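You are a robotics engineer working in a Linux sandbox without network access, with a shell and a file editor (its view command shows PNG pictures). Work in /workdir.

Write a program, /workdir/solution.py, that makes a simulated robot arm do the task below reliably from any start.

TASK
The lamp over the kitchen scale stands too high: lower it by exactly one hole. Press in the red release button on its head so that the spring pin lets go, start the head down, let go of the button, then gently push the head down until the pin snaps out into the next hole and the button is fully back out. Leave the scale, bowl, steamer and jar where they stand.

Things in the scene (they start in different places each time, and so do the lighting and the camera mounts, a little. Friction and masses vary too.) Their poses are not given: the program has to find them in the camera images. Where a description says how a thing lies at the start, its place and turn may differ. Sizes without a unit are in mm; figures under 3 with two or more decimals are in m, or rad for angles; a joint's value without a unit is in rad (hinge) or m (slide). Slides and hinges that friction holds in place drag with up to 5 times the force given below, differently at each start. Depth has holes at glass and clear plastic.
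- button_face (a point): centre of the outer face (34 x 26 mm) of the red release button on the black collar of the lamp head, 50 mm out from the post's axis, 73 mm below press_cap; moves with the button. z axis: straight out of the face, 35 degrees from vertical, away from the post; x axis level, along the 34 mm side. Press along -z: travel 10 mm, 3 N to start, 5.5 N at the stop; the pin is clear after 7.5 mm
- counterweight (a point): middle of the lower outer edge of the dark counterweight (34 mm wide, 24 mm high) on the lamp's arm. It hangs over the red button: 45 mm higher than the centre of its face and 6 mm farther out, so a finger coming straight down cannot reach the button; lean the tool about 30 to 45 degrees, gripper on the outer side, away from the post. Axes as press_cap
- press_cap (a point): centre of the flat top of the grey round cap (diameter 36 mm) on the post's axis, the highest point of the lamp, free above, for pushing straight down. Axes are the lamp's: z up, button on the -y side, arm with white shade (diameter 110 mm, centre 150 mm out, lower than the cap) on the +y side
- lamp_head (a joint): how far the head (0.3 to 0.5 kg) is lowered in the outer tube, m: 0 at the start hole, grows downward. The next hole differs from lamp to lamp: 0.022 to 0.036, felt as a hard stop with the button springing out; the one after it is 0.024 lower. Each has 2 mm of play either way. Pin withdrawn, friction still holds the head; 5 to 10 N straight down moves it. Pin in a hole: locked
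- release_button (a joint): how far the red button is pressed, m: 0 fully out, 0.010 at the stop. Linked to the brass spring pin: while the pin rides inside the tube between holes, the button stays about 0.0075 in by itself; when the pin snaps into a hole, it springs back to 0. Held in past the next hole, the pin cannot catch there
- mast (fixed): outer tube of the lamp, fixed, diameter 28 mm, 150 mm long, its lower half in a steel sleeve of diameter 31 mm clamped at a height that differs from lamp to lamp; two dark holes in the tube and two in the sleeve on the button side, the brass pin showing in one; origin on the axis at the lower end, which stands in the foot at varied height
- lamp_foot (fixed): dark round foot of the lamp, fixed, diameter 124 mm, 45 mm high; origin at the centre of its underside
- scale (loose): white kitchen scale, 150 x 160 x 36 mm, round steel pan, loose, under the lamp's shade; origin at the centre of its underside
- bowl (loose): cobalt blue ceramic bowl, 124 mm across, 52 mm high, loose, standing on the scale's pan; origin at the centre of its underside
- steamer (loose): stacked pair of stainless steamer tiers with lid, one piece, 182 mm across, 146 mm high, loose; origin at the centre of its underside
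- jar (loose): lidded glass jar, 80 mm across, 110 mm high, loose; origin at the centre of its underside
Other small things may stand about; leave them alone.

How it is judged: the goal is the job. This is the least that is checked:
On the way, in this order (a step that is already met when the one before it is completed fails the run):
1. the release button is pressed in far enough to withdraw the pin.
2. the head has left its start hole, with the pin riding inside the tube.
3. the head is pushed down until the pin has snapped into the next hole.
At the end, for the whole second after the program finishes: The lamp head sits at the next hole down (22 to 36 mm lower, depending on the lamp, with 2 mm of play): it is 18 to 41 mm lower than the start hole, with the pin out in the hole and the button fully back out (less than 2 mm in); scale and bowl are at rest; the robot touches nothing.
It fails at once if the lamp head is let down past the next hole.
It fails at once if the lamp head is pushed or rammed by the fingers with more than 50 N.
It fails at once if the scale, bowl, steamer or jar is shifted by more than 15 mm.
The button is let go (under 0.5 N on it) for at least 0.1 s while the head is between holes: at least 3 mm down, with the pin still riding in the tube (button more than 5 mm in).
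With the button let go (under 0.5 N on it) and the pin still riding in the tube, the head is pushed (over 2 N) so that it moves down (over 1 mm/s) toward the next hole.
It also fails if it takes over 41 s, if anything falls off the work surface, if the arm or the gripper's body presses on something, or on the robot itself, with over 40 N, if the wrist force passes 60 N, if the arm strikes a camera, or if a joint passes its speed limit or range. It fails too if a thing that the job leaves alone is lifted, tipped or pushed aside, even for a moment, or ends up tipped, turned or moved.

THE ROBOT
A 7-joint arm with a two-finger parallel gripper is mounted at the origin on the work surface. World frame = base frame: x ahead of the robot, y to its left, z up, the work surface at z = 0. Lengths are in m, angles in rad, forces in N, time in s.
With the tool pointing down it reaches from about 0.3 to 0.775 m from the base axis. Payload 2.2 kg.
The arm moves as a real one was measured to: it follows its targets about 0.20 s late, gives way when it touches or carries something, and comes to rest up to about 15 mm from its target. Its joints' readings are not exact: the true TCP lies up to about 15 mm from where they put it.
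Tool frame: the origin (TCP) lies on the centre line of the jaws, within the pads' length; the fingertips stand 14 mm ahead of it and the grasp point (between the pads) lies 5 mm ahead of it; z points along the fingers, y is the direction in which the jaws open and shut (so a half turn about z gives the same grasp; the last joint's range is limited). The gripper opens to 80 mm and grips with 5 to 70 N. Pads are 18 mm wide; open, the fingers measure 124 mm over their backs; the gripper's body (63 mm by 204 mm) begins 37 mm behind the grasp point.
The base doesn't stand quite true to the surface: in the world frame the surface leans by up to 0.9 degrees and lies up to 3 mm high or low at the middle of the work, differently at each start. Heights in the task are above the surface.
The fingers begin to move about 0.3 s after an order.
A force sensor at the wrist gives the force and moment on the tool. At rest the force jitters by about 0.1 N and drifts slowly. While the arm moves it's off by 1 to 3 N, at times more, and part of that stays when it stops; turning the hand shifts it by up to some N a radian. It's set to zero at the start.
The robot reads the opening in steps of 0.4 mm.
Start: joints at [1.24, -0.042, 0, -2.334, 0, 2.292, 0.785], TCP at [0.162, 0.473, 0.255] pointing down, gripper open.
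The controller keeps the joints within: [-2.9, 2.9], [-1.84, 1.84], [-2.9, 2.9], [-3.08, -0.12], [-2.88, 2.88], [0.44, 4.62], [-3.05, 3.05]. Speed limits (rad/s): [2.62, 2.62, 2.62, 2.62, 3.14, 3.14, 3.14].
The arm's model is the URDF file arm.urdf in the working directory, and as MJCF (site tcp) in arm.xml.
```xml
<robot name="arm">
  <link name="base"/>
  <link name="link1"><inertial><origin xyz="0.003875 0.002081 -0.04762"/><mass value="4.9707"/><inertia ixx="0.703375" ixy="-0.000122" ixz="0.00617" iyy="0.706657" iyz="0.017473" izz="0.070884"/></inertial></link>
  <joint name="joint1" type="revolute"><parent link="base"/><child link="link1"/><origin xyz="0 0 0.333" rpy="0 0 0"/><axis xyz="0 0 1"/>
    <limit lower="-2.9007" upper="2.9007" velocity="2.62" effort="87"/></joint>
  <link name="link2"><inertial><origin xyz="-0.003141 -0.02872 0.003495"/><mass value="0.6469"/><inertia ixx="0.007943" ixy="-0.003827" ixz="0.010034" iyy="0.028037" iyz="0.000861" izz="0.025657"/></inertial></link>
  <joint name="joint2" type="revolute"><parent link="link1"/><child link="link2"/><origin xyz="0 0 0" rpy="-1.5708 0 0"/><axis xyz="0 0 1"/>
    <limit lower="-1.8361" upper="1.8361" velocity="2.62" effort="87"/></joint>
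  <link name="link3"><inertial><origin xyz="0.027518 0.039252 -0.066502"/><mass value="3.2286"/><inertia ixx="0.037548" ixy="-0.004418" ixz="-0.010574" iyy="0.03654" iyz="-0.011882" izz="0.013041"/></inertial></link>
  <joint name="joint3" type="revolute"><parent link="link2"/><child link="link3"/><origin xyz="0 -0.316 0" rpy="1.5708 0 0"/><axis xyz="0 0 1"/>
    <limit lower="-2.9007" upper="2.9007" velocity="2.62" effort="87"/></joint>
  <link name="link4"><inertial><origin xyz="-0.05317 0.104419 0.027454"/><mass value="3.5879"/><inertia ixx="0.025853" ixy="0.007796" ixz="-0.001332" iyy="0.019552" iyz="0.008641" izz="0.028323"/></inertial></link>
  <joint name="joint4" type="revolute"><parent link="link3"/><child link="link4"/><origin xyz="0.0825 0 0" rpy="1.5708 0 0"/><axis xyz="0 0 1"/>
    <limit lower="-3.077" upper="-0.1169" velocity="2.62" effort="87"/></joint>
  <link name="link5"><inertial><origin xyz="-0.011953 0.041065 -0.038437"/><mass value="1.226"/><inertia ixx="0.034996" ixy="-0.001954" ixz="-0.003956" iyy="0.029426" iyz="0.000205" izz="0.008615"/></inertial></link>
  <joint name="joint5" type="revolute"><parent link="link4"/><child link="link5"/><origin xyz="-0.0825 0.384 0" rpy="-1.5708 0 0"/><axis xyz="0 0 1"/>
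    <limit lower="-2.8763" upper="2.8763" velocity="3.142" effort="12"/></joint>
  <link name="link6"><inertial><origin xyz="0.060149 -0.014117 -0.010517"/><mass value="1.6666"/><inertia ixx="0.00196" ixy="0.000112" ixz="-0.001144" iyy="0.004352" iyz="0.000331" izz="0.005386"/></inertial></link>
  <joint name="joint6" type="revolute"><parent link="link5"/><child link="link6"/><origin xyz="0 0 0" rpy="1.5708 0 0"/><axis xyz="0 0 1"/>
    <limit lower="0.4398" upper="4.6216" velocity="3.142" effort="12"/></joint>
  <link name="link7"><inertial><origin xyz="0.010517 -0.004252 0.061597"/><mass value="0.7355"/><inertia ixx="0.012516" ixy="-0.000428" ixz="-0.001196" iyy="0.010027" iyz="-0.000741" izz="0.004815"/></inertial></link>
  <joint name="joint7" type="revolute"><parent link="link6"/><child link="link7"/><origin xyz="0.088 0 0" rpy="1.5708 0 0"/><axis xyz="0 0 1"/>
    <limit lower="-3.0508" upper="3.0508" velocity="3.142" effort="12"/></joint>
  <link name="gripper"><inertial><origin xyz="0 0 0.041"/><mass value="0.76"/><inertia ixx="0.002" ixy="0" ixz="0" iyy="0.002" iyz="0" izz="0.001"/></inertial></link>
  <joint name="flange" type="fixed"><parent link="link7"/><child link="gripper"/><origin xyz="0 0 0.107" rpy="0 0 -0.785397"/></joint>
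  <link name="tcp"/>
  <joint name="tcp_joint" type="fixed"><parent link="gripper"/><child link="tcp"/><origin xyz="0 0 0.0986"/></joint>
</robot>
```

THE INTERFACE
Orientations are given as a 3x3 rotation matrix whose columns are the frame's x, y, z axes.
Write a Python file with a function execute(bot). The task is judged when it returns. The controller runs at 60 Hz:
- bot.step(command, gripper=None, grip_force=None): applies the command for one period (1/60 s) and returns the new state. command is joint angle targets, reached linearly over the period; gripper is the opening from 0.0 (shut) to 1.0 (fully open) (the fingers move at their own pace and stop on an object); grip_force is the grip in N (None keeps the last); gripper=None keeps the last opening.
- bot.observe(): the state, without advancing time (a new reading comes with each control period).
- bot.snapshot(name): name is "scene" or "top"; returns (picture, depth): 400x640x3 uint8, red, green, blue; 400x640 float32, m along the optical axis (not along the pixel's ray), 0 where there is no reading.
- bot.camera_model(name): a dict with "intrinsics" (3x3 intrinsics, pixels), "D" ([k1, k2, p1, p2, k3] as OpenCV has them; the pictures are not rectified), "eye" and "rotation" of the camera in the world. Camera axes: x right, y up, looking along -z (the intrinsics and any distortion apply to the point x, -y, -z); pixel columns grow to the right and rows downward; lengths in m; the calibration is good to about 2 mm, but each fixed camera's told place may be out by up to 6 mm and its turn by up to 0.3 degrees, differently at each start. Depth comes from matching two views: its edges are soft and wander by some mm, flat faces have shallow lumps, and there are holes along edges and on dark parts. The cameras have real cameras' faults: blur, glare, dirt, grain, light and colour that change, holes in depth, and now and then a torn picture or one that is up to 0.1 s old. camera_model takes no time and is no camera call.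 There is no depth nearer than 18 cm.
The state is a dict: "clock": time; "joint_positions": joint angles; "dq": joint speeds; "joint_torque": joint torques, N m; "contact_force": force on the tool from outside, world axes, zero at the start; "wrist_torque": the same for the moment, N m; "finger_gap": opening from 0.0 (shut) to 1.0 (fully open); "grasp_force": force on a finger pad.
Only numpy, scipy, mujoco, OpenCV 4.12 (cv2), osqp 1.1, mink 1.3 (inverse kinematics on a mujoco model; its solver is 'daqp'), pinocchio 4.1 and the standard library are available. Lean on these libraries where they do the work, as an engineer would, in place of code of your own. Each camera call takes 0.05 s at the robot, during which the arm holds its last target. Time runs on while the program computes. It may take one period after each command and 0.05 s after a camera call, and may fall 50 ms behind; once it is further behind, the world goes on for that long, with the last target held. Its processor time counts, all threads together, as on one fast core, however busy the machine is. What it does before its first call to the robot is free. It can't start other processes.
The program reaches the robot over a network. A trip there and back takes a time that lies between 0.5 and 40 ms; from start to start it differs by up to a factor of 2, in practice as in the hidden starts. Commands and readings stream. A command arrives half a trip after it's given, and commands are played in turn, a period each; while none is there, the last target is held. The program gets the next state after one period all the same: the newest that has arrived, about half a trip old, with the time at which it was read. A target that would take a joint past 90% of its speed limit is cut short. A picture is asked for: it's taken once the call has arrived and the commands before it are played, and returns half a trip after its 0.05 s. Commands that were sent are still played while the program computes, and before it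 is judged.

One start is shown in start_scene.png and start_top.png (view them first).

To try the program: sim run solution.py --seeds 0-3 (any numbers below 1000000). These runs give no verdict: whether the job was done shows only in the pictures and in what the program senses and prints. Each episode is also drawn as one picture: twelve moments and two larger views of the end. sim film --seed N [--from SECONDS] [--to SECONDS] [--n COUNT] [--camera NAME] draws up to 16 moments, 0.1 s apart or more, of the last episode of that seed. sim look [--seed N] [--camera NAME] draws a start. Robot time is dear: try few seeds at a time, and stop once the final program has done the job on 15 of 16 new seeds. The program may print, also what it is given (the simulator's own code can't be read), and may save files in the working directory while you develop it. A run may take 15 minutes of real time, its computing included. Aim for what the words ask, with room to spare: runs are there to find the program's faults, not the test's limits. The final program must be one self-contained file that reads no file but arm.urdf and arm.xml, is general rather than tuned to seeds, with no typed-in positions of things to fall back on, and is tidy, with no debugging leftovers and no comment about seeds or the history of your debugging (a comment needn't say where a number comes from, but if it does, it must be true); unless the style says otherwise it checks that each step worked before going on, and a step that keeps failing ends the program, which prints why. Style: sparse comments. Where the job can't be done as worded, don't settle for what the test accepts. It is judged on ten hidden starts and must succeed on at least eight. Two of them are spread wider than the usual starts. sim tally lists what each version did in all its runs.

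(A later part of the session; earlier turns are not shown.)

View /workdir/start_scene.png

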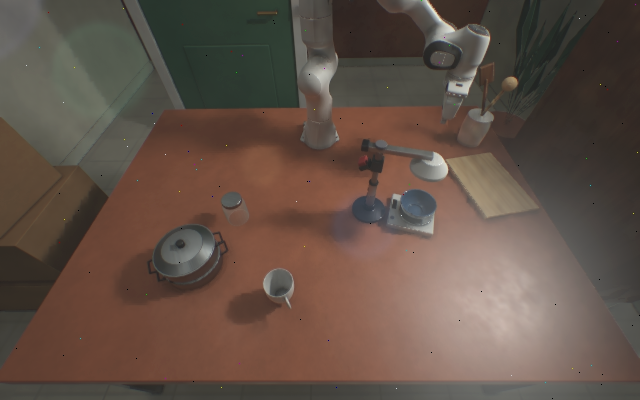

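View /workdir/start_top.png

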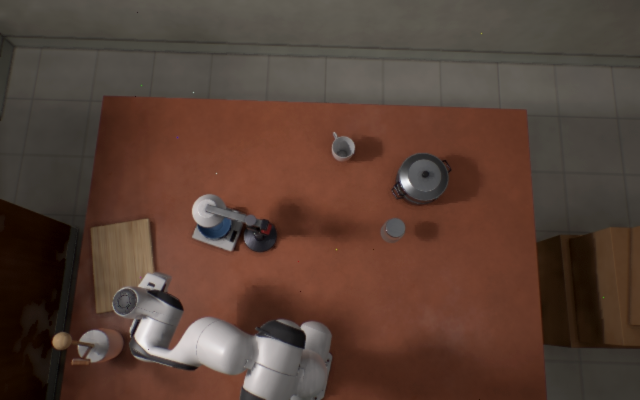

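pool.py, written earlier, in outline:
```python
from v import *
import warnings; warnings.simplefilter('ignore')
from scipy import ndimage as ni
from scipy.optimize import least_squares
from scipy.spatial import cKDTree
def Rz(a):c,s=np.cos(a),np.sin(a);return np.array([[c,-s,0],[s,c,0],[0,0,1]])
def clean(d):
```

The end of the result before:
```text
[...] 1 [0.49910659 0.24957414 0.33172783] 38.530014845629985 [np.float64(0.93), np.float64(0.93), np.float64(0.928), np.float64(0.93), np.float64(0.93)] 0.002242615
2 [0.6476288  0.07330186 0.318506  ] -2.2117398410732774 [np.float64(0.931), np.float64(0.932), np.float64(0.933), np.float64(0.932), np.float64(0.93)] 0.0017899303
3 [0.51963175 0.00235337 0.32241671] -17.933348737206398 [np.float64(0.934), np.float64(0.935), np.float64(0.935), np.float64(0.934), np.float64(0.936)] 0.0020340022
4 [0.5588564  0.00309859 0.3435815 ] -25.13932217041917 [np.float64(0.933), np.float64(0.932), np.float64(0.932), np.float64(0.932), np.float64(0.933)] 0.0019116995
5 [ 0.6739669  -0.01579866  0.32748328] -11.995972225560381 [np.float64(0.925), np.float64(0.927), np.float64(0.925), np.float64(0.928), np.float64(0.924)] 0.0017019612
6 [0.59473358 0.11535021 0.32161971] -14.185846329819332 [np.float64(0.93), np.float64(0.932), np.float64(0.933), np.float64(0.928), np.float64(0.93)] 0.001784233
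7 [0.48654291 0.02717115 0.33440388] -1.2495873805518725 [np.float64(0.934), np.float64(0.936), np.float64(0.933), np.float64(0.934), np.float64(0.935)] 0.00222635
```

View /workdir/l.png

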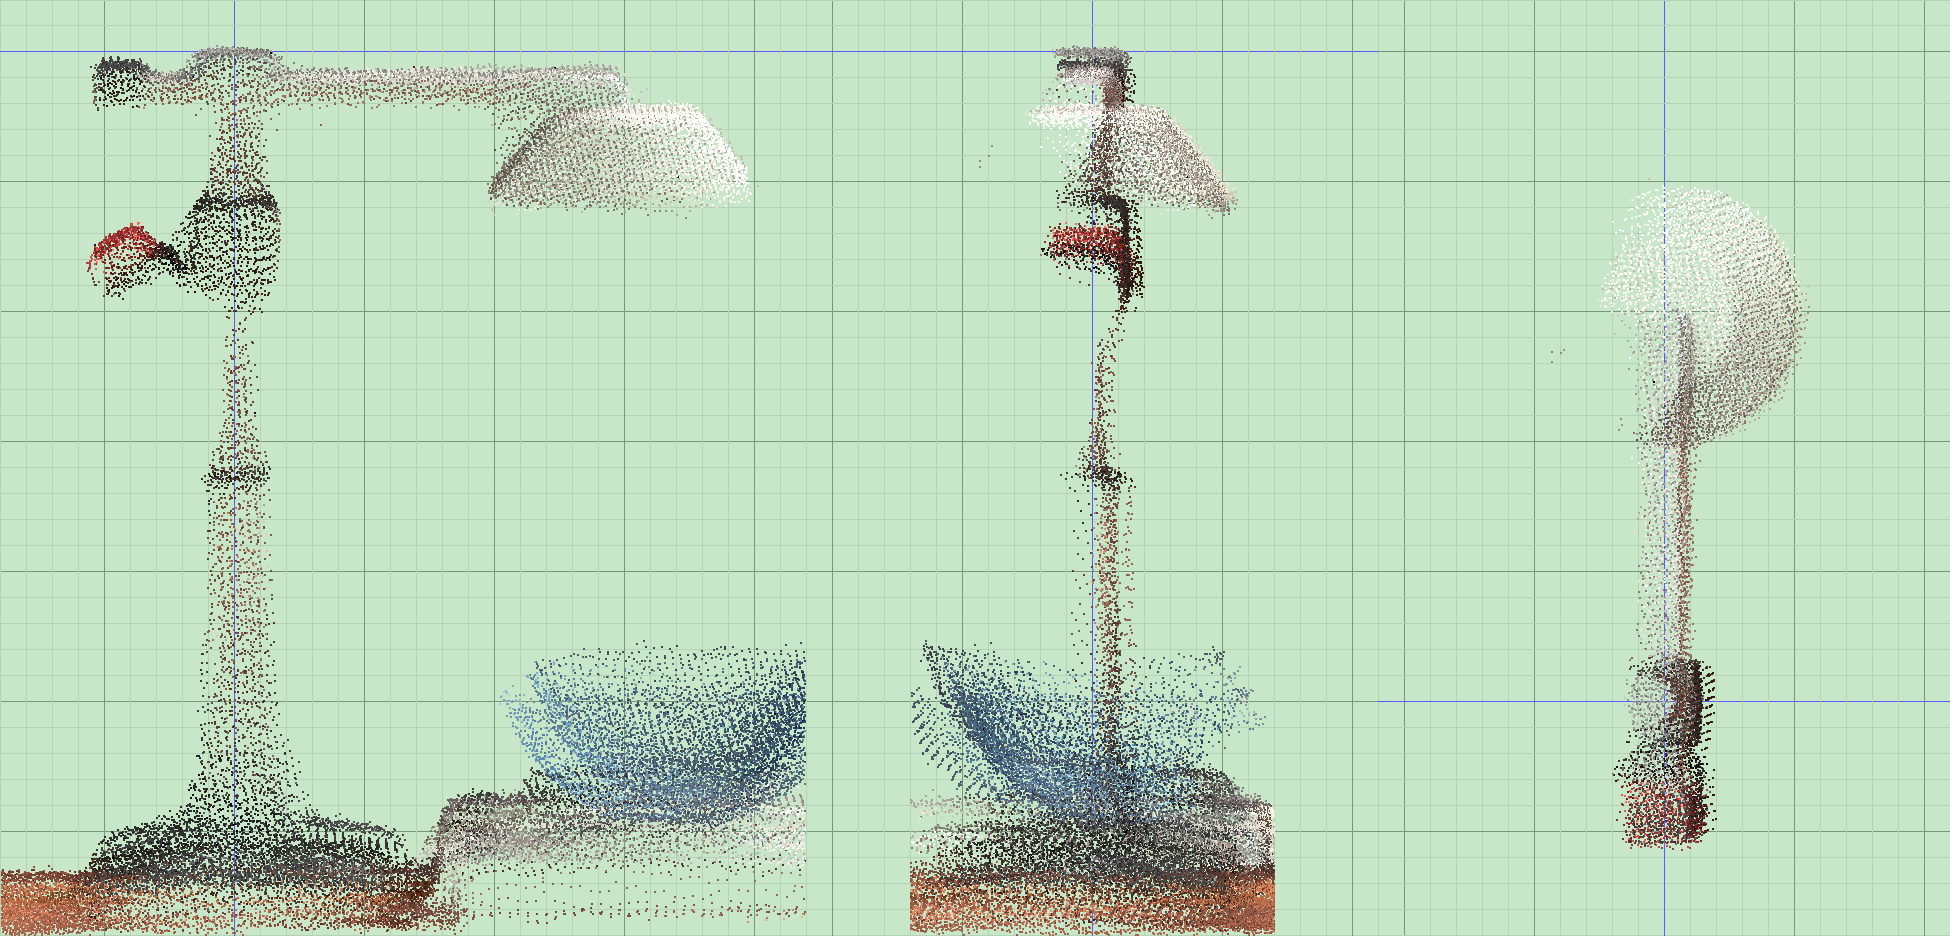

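```bash
cd /workdir; cat > fitl.py <<'E'
from pool import *
def _sd(q): return np.linalg.norm(np.maximum(q,0),axis=1)+np.minimum(q.max(1),0)
def box(p,lo,hi): lo,hi=np.array(lo),np.array(hi); return _sd(abs(p-(lo+hi)/2)-(hi-lo)/2)
def cone(p,y,r0,r1,z0,z1):
    s=(r1-r0)/(z1-z0); r=np.hypot(p[:,0],p[:,1]-y)
    return _sd(np.c_[(r-r0-s*(p[:,2]-z0))/np.hypot(1,s),abs(p[:,2]-(z0+z1)/2)-(z1-z0)/2])
a=np.radians(35);RB=np.array([[1,0,0],[0,np.cos(a),np.sin(a)],[0,-np.sin(a),np.cos(a)]]).T
def sdf(p,s):
    b=(p-[0,-50,-73])@RB
    return np.min([cone(p,0,18,18,-8,0),box(p,[-s[0],-40,-24],[s[0],s[1],s[2]]),box(p,[-17,-56,-28],[17,s[3],-4]),
      cone(p,150,55,s[4],s[5],s[6]),cone(p,0,s[7],s[7],-170,-8),box(p,[-s[8],-s[9],s[10]],[s[8],s[9],s[11]]),box(b,[-17,-13,-s[12]],[17,13,0]),cone(p,0,14.5,14.5,-260,-163)],0)
D=[];X=[]
for k in range(8):
    o=pickle.load(open(f'data/c{k}.pkl','rb'))
    for cam in('scene','top'):
        rgb,d=fuse(o[cam]);P=cloud(clean(d),o[cam+'_m']).reshape(-1,3);C=rgb.reshape(-1,3)
        if cam=='scene':
            m=(P[:,2]>.2)&(P[:,2]<.4)&(P[:,0]>.3)&(P[:,0]<.9)&(abs(P[:,1])<.45)
            Q=P[m];zt=np.percentile(Q[:,2],99.3);c=np.median(Q[Q[:,2]>zt-.003],0)
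            arm=Q[Q[:,2]>zt-.016];e=np.linalg.svd(arm[:,:2]-arm[:,:2].mean(0),full_matrices=0)[2][0];e*=np.sign(e[1]);yaw=np.arctan2(-e[0],e[1])
        L=(P-c)@Rz(yaw);m=(abs(L[:,0])<.07)&(L[:,1]>-.1)&(L[:,1]<.22)&(L[:,2]>-.2)&(L[:,2]<.03)
        D.append((P[m]*1e3,C[m]));X.append([*c*1e3,np.degrees(yaw)])
s=np.array([11,155,-8,-36,27,-60,-22,11,18,18,-100,-57,15.])
loc=lambda P,x:(P-x[:3])@Rz(np.radians(x[3]))
for it in range(5):
    for i in range(16): X[i]=least_squares(lambda x:sdf(loc(D[i][0],x),s),X[i],loss='cauchy',f_scale=2).x
    L=np.vstack([loc(D[i][0],X[i]) for i in range(0,16,2)])
    s=least_squares(lambda s:sdf(L,s),s,loss='cauchy',f_scale=2).x;print(s.round(1))
for i in range(0,16,2):print(X[i].round(1),(X[i+1]-X[i]).round(1),np.std(sdf(loc(D[i][0],X[i]),s)).round(2),np.std(sdf(loc(D[i+1][0],X[i+1]),s)).round(2),len(D[i][0]),len(D[i+1][0]))
views(L/1e3,np.vstack([D[i][1] for i in range(0,16,2)]),'l.png',2600)
E
python3 fitl.py
```

View /workdir/l.png

```text
[  10.8  150.    -8.   -34.9   27.8  -58.5  -23.    10.5   17.8   18.6
 -101.7  -57.1   66. ]
[  10.9  150.    -8.2  -35.3   28.3  -58.   -23.2   10.3   17.6   18.7
 -102.5  -57.3   66. ]
[  11.1  149.9   -8.3  -36.1   28.6  -57.7  -23.3   10.2   17.5   18.8
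 -102.6  -57.4   66. ]
[  11.2  149.9   -8.4  -36.2   28.9  -57.5  -23.4   10.2   17.4   18.9
 -102.6  -57.5   66. ]
[  11.3  149.9   -8.4  -36.2   29.   -57.3  -23.4   10.2   17.5   18.9
 -102.6  -57.5   66. ]
[594.   79.  338.  -27.3] [11.8  1.9 -6.7  2. ] 1.25 2.37 2137 859
[494.5 250.3 331.5  38.1] [-1.3 12.1  5.2  1.9] 1.35 2.46 1157 905
[642.9  74.9 319.6  -3.5] [12.9  0.8  4.6  1. ] 1.33 2.35 2069 869
[518.6   1.8 321.8 -18.7] [ 3.3 -8.4  4.4  1.4] 1.24 2.28 1727 767
[554.3   4.2 341.3 -25.8] [ -0.5   0.8 -13.    0.9] 1.41 2.49 1921 822
[669.9 -14.7 327.8 -12.9] [-1.2 -1.8 -3.4  0.8] 1.13 2.54 2361 848
[589.9 118.9 322.7 -15.2] [ 1.3 -5.6 -4.9  0.3] 1.21 2.52 2200 799
[480.3  28.7 334.9  -1.8] [-1.7 -2.9 -2.2  1. ] 1.28 2.56 1519 830
```

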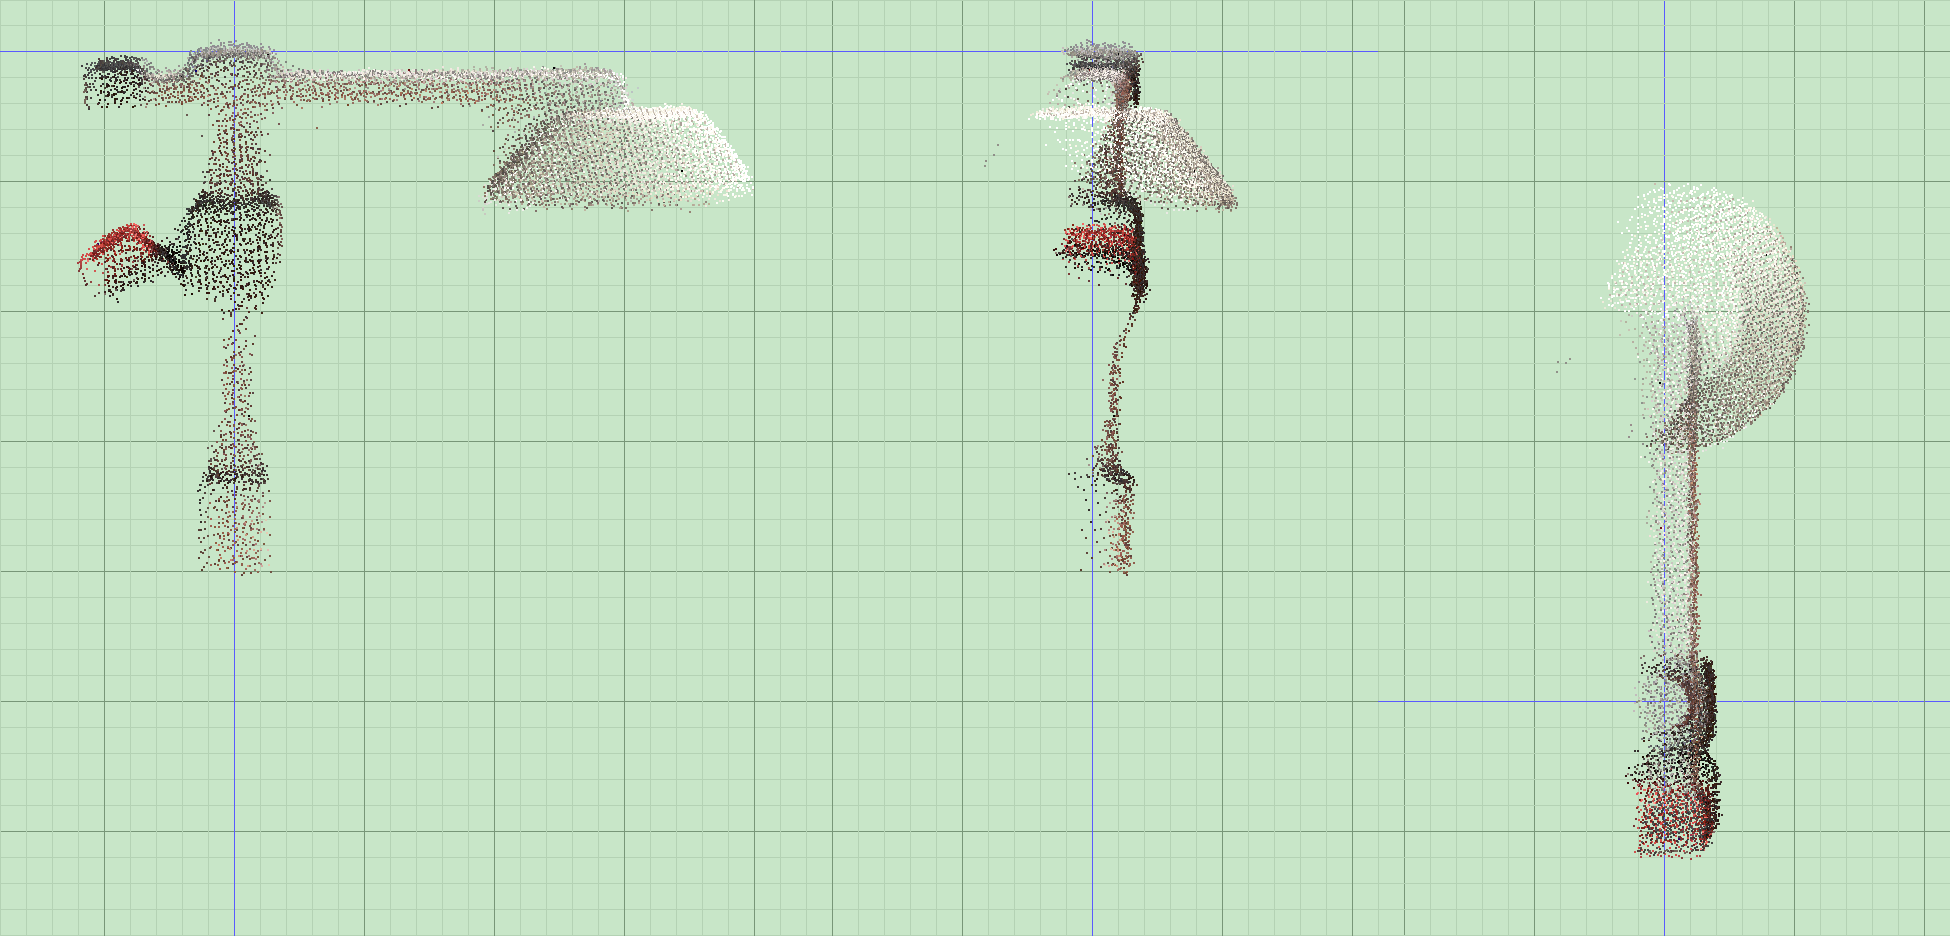

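```bash
cd /workdir; cat > base.py <<'E'
"""Lower the lamp head by one hole: press the button, start the head, let go, push the cap."""
import cv2
import mink
import mujoco
import numpy as np
from scipy import ndimage
from scipy.optimize import least_squares
from scipy.spatial.transform import Rotation

DT = 1 / 60
UP = np.array([0.0, 0.0, 1.0])
TIP = 0.014

# Lamp frame: origin on top of the cap, z up, button on the -y side.
BUTTON = np.array([0.0, -0.050, -0.073])
BUTTON_AXES = Rotation.from_euler("x", 35, degrees=True).as_matrix()
LEAN = np.radians(47)


class Failure(Exception):
    pass


def sd_corner(q):
    return np.linalg.norm(np.maximum(q, 0), axis=1) + np.minimum(q.max(axis=1), 0)


def sd_box(p, low, high):
    low, high = np.array(low), np.array(high)
    return sd_corner(np.abs(p - (low + high) / 2) - (high - low) / 2)


def sd_cone(p, y, r_low, r_high, z_low, z_high):
    slope = (r_high - r_low) / (z_high - z_low)
    side = np.hypot(p[:, 0], p[:, 1] - y) - r_low - slope * (p[:, 2] - z_low)
    ends = np.abs(p[:, 2] - (z_low + z_high) / 2) - (z_high - z_low) / 2
    return sd_corner(np.c_[side / np.hypot(1, slope), ends])


def sd_lamp(p):
    """Signed distance to the lamp head, in the lamp's frame."""
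    return np.min([
        sd_cone(p, 0, 0.018, 0.018, -0.008, 0),
        sd_box(p, (-0.011, -0.040, -0.024), (0.011, 0.150, -0.008)),
        sd_box(p, (-0.017, -0.056, -0.028), (0.017, -0.036, -0.004)),
        sd_cone(p, 0.150, 0.055, 0.028, -0.058, -0.023),
        sd_cone(p, 0, 0.0105, 0.0105, -0.170, -0.008),
        sd_box(p, (-0.018, -0.019, -0.102), (0.018, 0.019, -0.057)),
        sd_box((p - BUTTON) @ BUTTON_AXES, (-0.017, -0.013, -0.040), (0.017, 0.013, 0)),
    ], axis=0)


def near_lamp(p):
    return (np.abs(p[:, 0]) < 0.07) & (np.abs(p[:, 1] - 0.07) < 0.15) & (np.abs(p[:, 2] + 0.06) < 0.085)


def turn(yaw):
    return Rotation.from_euler("z", yaw).as_matrix()


class Camera:
    def __init__(self, bot, name):
        self.bot, self.name = bot, name
        model = bot.camera_model(name)
        pixels = np.mgrid[:400, :640][::-1].reshape(2, -1).T.astype(float)
        xy = cv2.undistortPoints(pixels[:, None], model["intrinsics"], model["D"])[:, 0]
        self.eye = np.array(model["eye"])
        self.rays = np.c_[xy[:, 0], -xy[:, 1], -np.ones(len(xy))] @ np.array(model["rotation"]).T

    def cloud(self, shots=3):
        """World points and their colours: the median of some shots, without depth edges."""
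        pictures, depths = zip(*(self.bot.snapshot(self.name) for _ in range(shots)))
        depths = np.sort(depths, axis=0)
        depth = depths[shots // 2]
        kernel = np.ones((3, 3), np.uint8)
        good = ((depths[0] > 0) & (cv2.dilate(depth, kernel) - cv2.erode(depth, kernel) < 0.03)).ravel()
        points = self.eye + self.rays * depth.reshape(-1, 1)
        good &= (points[:, 2] > 0.1) & (points[:, 2] < 0.7) & (np.hypot(points[:, 0], points[:, 1]) < 1.0)
        return points[good], np.median([p.reshape(-1, 3)[good] for p in pictures], axis=0)


def find_lamp(points):
    """The cap's position and the lamp's axes, from a search over peaks and turns."""
    points = points[(points[:, 2] < 0.45) & (np.hypot(points[:, 0], points[:, 1]) > 0.2)]
    cells = ((points[:, :2] + 1) / 0.01).astype(int)
    height = np.zeros((201, 201))
    np.maximum.at(height, tuple(cells.T), points[:, 2])
    peak = ndimage.maximum_filter(height, 5)[tuple(cells.T)]
    turns = [turn(yaw) for yaw in np.radians(np.arange(0, 360, 8))]
    guesses = []
    for top in points[(points[:, 2] == peak) & (peak > 0.2)]:
        near = points[np.linalg.norm(points - top, axis=1) < 0.22][::8] - top
        local = np.concatenate([near @ axes for axes in turns])
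        inside = near_lamp(local)
        votes = np.zeros(len(local))
        votes[inside] = np.where(np.abs(sd_lamp(local[inside])) < 0.008, 1, -0.5)
        votes = votes.reshape(len(turns), -1).sum(axis=1)
        guesses.append((votes.max(), top, turns[votes.argmax()]))
    guesses.sort(key=lambda guess: -guess[0])
    fits = [fit_lamp(points, top, axes) for _, top, axes in guesses[:2]]
    return max(fits, key=lambda fit: fit[2], default=(None, None, 0))


def fit_lamp(points, cap, axes):
    for scale in (0.006, 0.002):
        near = points[near_lamp((points - cap) @ axes)]
        if len(near) < 50:
            return cap, axes, 0

        def residual(x):
            return sd_lamp((near - cap - x[:3]) @ turn(x[3]) @ axes)

        fit = least_squares(residual, np.zeros(4), loss="cauchy", f_scale=scale, x_scale=[1, 1, 1, 10], max_nfev=15)
        cap, axes = cap + fit.x[:3], turn(fit.x[3]) @ axes
    inliers = np.sum(np.abs(fit.fun) < 0.004)
    return cap, axes, inliers if inliers > 0.75 * len(near) else 0


class Kinematics:
    def __init__(self):
        self.model = mujoco.MjModel.from_xml_path("arm.xml")
        self.data = mujoco.MjData(self.model)
        self.config = mink.Configuration(self.model)
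        self.tool = mink.FrameTask("tcp", "site", position_cost=1.0, orientation_cost=0.5)
        self.limits = [mink.ConfigurationLimit(self.model, min_distance_from_limits=0.1)]

    def forward(self, q):
        """Fingertip position and tool axes."""
        self.data.qpos[:] = q
        mujoco.mj_kinematics(self.model, self.data)
        axes = self.data.site_xmat[0].reshape(3, 3).copy()
        return self.data.site_xpos[0] + TIP * axes[:, 2], axes

    def inverse(self, q, tip, axes, iterations=2):
        self.config.update(q)
        self.tool.set_target(mink.SE3.from_rotation_and_translation(mink.SO3.from_matrix(axes), tip - TIP * axes[:, 2]))
        for _ in range(iterations):
            step = mink.solve_ik(self.config, [self.tool], 1.0, "daqp", damping=1e-4, limits=self.limits)
            self.config.integrate_inplace(step, 1.0)
        return self.config.q


def tool_axes(lamp_axes, lean, flip):
    """Tool leaning away from the post, its jaws along the lamp's x."""
    z = lamp_axes @ [0, np.sin(lean), -np.cos(lean)]
    y = flip * lamp_axes[:, 0]
    return np.column_stack([np.cross(y, z), y, z])
E
cat > t1.py <<'E'
from base import *
import pickle,time
class B:
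    def __init__(s,o):s.o=o;s.i=0
    def camera_model(s,n):return s.o[n+'_m']
    def snapshot(s,n):s.i+=1;return s.o[n][s.i%5]
for k in range(8):
    c=Camera(B(pickle.load(open(f'data/c{k}.pkl','rb'))),'scene')
    t=time.time();P,C=c.cloud();t1=time.time();cap,ax,n=find_lamp(P);print(cap.round(4),np.degrees(np.arctan2(ax[1,0],ax[0,0])).round(1),n,round(t1-t,3),round(time.time()-t1,3))
K=Kinematics();q0=np.array([1.24,-0.042,0,-2.334,0,2.292,0.785])
from scipy.spatial.transform import Slerp
def line(q,p,R,n=40):
    p0,R0=K.forward(q);S=Slerp([0,1],Rotation.from_matrix([R0,R]))
    for s in np.linspace(0,1,n):q=K.inverse(q,p0+(p-p0)*s,S(s).as_matrix())
    return q,np.linalg.norm(K.forward(q)[0]-p)
np.set_printoptions(precision=2,suppress=True,linewidth=200)
for x,y in((.42,.3),(.42,0),(.55,.1),(.7,-.05),(.68,.25),(.74,0)):
  for yaw in(-50,-20,10,50):
    A=turn(np.radians(yaw));cap=np.array([x,y,.33]);s=''
    for f in(1,-1):
        R=tool_axes(A,LEAN,f);pre=cap+A@BUTTON-R[:,2]*.05
        q,_=line(q0,np.array([.162,.473,.46]),K.forward(q0)[1]);q,e0=line(q,np.r_[pre[:2],.44],R);q,e=line(q,cap+A@BUTTON,R);q2,e2=line(q,cap+UP*.03,tool_axes(A,0,f))
        s+=f'{q} {e0*1e3:.0f} {e*1e3:.0f} {e2*1e3:.0f} | '
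    print(x,y,yaw,s)
E
OMP_NUM_THREADS=1 python3 t1.py
```

```text
[0.5942 0.079  0.3379] -27.5 1900 0.035 0.315
[0.4949 0.2502 0.3315] 38.1 941 0.036 0.295
[0.6427 0.0747 0.3194] -3.9 1762 0.035 0.271
[0.5184 0.0019 0.3216] -19.0 1527 0.024 0.192
[0.5545 0.0044 0.3411] -26.0 1697 0.03 0.224
[ 0.6698 -0.0149  0.3276] -13.2 2081 0.027 0.241
[0.5896 0.1186 0.3225] -15.5 1981 0.024 0.194
[0.4803 0.0288 0.3347] -2.0 1357 0.024 0.21
0.42 0.3 -50 [ 0.72 -0.21 -0.22 -2.92 -0.29  3.54  0.89] 0 0 0 | [ 1.62 -0.58 -1.25 -2.66 -2.09  2.92 -0.84] 0 0 0 | 
0.42 0.3 -20 [ 1.63 -0.67 -1.24 -2.81  0.12  3.12 -0.27] 0 0 0 | [ 1.73 -1.11 -1.56 -2.67 -1.33  2.79 -2.36] 0 0 0 | 
0.42 0.3 10 [ 1.75 -0.52 -1.41 -2.47  0.49  2.47 -1.  ] 0 0 0 | [ 0.76 -0.07 -0.47 -2.41  1.02  2.16  1.79] 0 0 0 | 
0.42 0.3 50 [ 1.03  0.43 -0.85 -1.87  0.88  1.46 -1.76] 0 0 0 | [ 0.75  0.33 -0.52 -1.89  0.77  1.55  1.45] 0 0 0 | 
0.42 0 -50 [ 0.67 -1.09 -1.36 -2.98 -0.84  2.79  0.23] 0 0 0 | [ 0.76 -1.66 -1.54 -2.9  -1.39  2.28 -2.59] 0 0 0 | 
0.42 0 -20 [ 0.93 -1.24 -1.43 -2.67 -0.54  2.3  -0.37] 0 0 0 | [ 1.1  -1.74 -1.42 -2.64 -1.08  2.   -2.95] 15 46 0 | 
0.42 0 10 [ 1.25 -1.13 -1.5  -2.31 -0.34  1.89 -0.82] 0 0 0 | [ 0.52  0.02 -0.93 -2.28  0.68  1.71  1.46] 0 0 0 | 
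0.42 0 50 [ 1.77 -0.88 -1.75 -1.89 -0.24  1.44 -1.4 ] 0 0 0 | [ 0.51  0.41 -0.84 -1.86  0.52  1.31  0.98] 0 0 0 | 
0.55 0.1 -50 [ 1.4  -0.6  -1.44 -2.71 -0.2   3.21  0.09] 0 0 0 | [ 1.44 -1.22 -1.58 -2.54 -1.57  2.67 -2.1 ] 0 0 0 | 
0.55 0.1 -20 [ 1.51 -0.81 -1.56 -2.42 -0.03  2.63 -0.56] 0 0 1 | [ 1.55 -1.71 -1.48 -2.32 -1.18  2.13 -2.95] 0 0 0 | 
0.55 0.1 10 [ 1.85 -0.74 -1.83 -2.    0.11  2.06 -1.02] 0 0 0 | [ 0.53  0.37 -0.77 -1.93  0.98  1.64  1.56] 0 0 0 | 
0.55 0.1 50 [ 0.42  0.79 -0.75 -1.28  0.83  1.11 -1.96] 30 0 0 | [ 0.26  0.71 -0.47 -1.3   0.68  1.19  1.26] 28 0 0 | 
0.7 -0.05 -50 [ 1.75 -0.77 -1.87 -2.12 -0.06  2.85 -0.26] 0 0 0 | [ 1.63 -1.37 -1.64 -2.02 -1.16  2.51 -2.71] 0 0 0 | 
0.7 -0.05 -20 [ 1.91 -0.93 -1.96 -1.68 -0.02  2.22 -0.71] 0 0 0 | [ 1.79 -1.74 -1.33 -1.86 -1.22  1.91 -2.95] 53 73 499 | 
0.7 -0.05 10 [ 2.38 -1.14 -2.18 -0.87 -0.06  1.48 -1.06] 159 0 0 | [-0.33  0.97 -0.05 -0.83  0.74  1.35  1.81] 59 0 0 | 
0.7 -0.05 50 [-0.08  1.16  0.02 -0.88 -2.78  4.52  1.34] 1080 257 99 | [ 2.22 -1.15 -2.3  -1.15 -0.21  1.18  1.86] 721 245 0 | 
0.68 0.25 -50 [ 1.14  0.39 -0.84 -2.04  1.65  2.68 -0.9 ] 0 0 0 | [ 2.44 -0.55 -2.18 -2.17 -0.62  3.21 -2.41] 0 0 3 | 
0.68 0.25 -20 [ 0.9   0.52 -0.86 -1.85  1.44  2.09 -1.14] 0 0 0 | [ 2.14 -1.33 -1.67 -1.89 -0.94  2.48 -2.95] 0 0 3 | 
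0.68 0.25 10 [ 0.55  0.76 -0.69 -1.37  1.25  1.59 -1.31] 0 0 0 | [ 0.48  0.73 -0.57 -1.37  1.17  1.64  1.84] 0 0 0 | 
0.68 0.25 50 [ 0.    1.34  0.72 -0.24  0.    1.07 -1.27] 347 59 25 | [-0.53  0.72  0.77 -1.71  0.07  1.71  1.85] 449 219 0 | 
0.74 0 -50 [ 2.01 -0.7  -2.01 -2.01  0.13  2.88 -0.32] 0 0 0 | [ 1.82 -1.23 -1.74 -1.93 -1.05  2.64 -2.69] 0 0 0 | 
0.74 0 -20 [ 2.14 -0.88 -2.11 -1.57  0.11  2.24 -0.73] 0 0 0 | [ 1.93 -1.74 -1.33 -1.75 -1.25  1.95 -2.95] 47 64 287 | 
0.74 0 10 [-0.21  1.23 -0.36 -0.39  1.08  1.23 -1.18] 65 8 13 | [-0.23  1.06 -0.12 -0.68  0.83  1.35  1.9 ] 311 13 0 | 
0.74 0 50 [ 1.58 -0.62 -2.03 -2.84 -0.07  1.99 -1.09] 460 663 0 | [ 1.13 -1.74  2.8  -2.98  2.78  2.24 -2.95] 742 838 787 |
```

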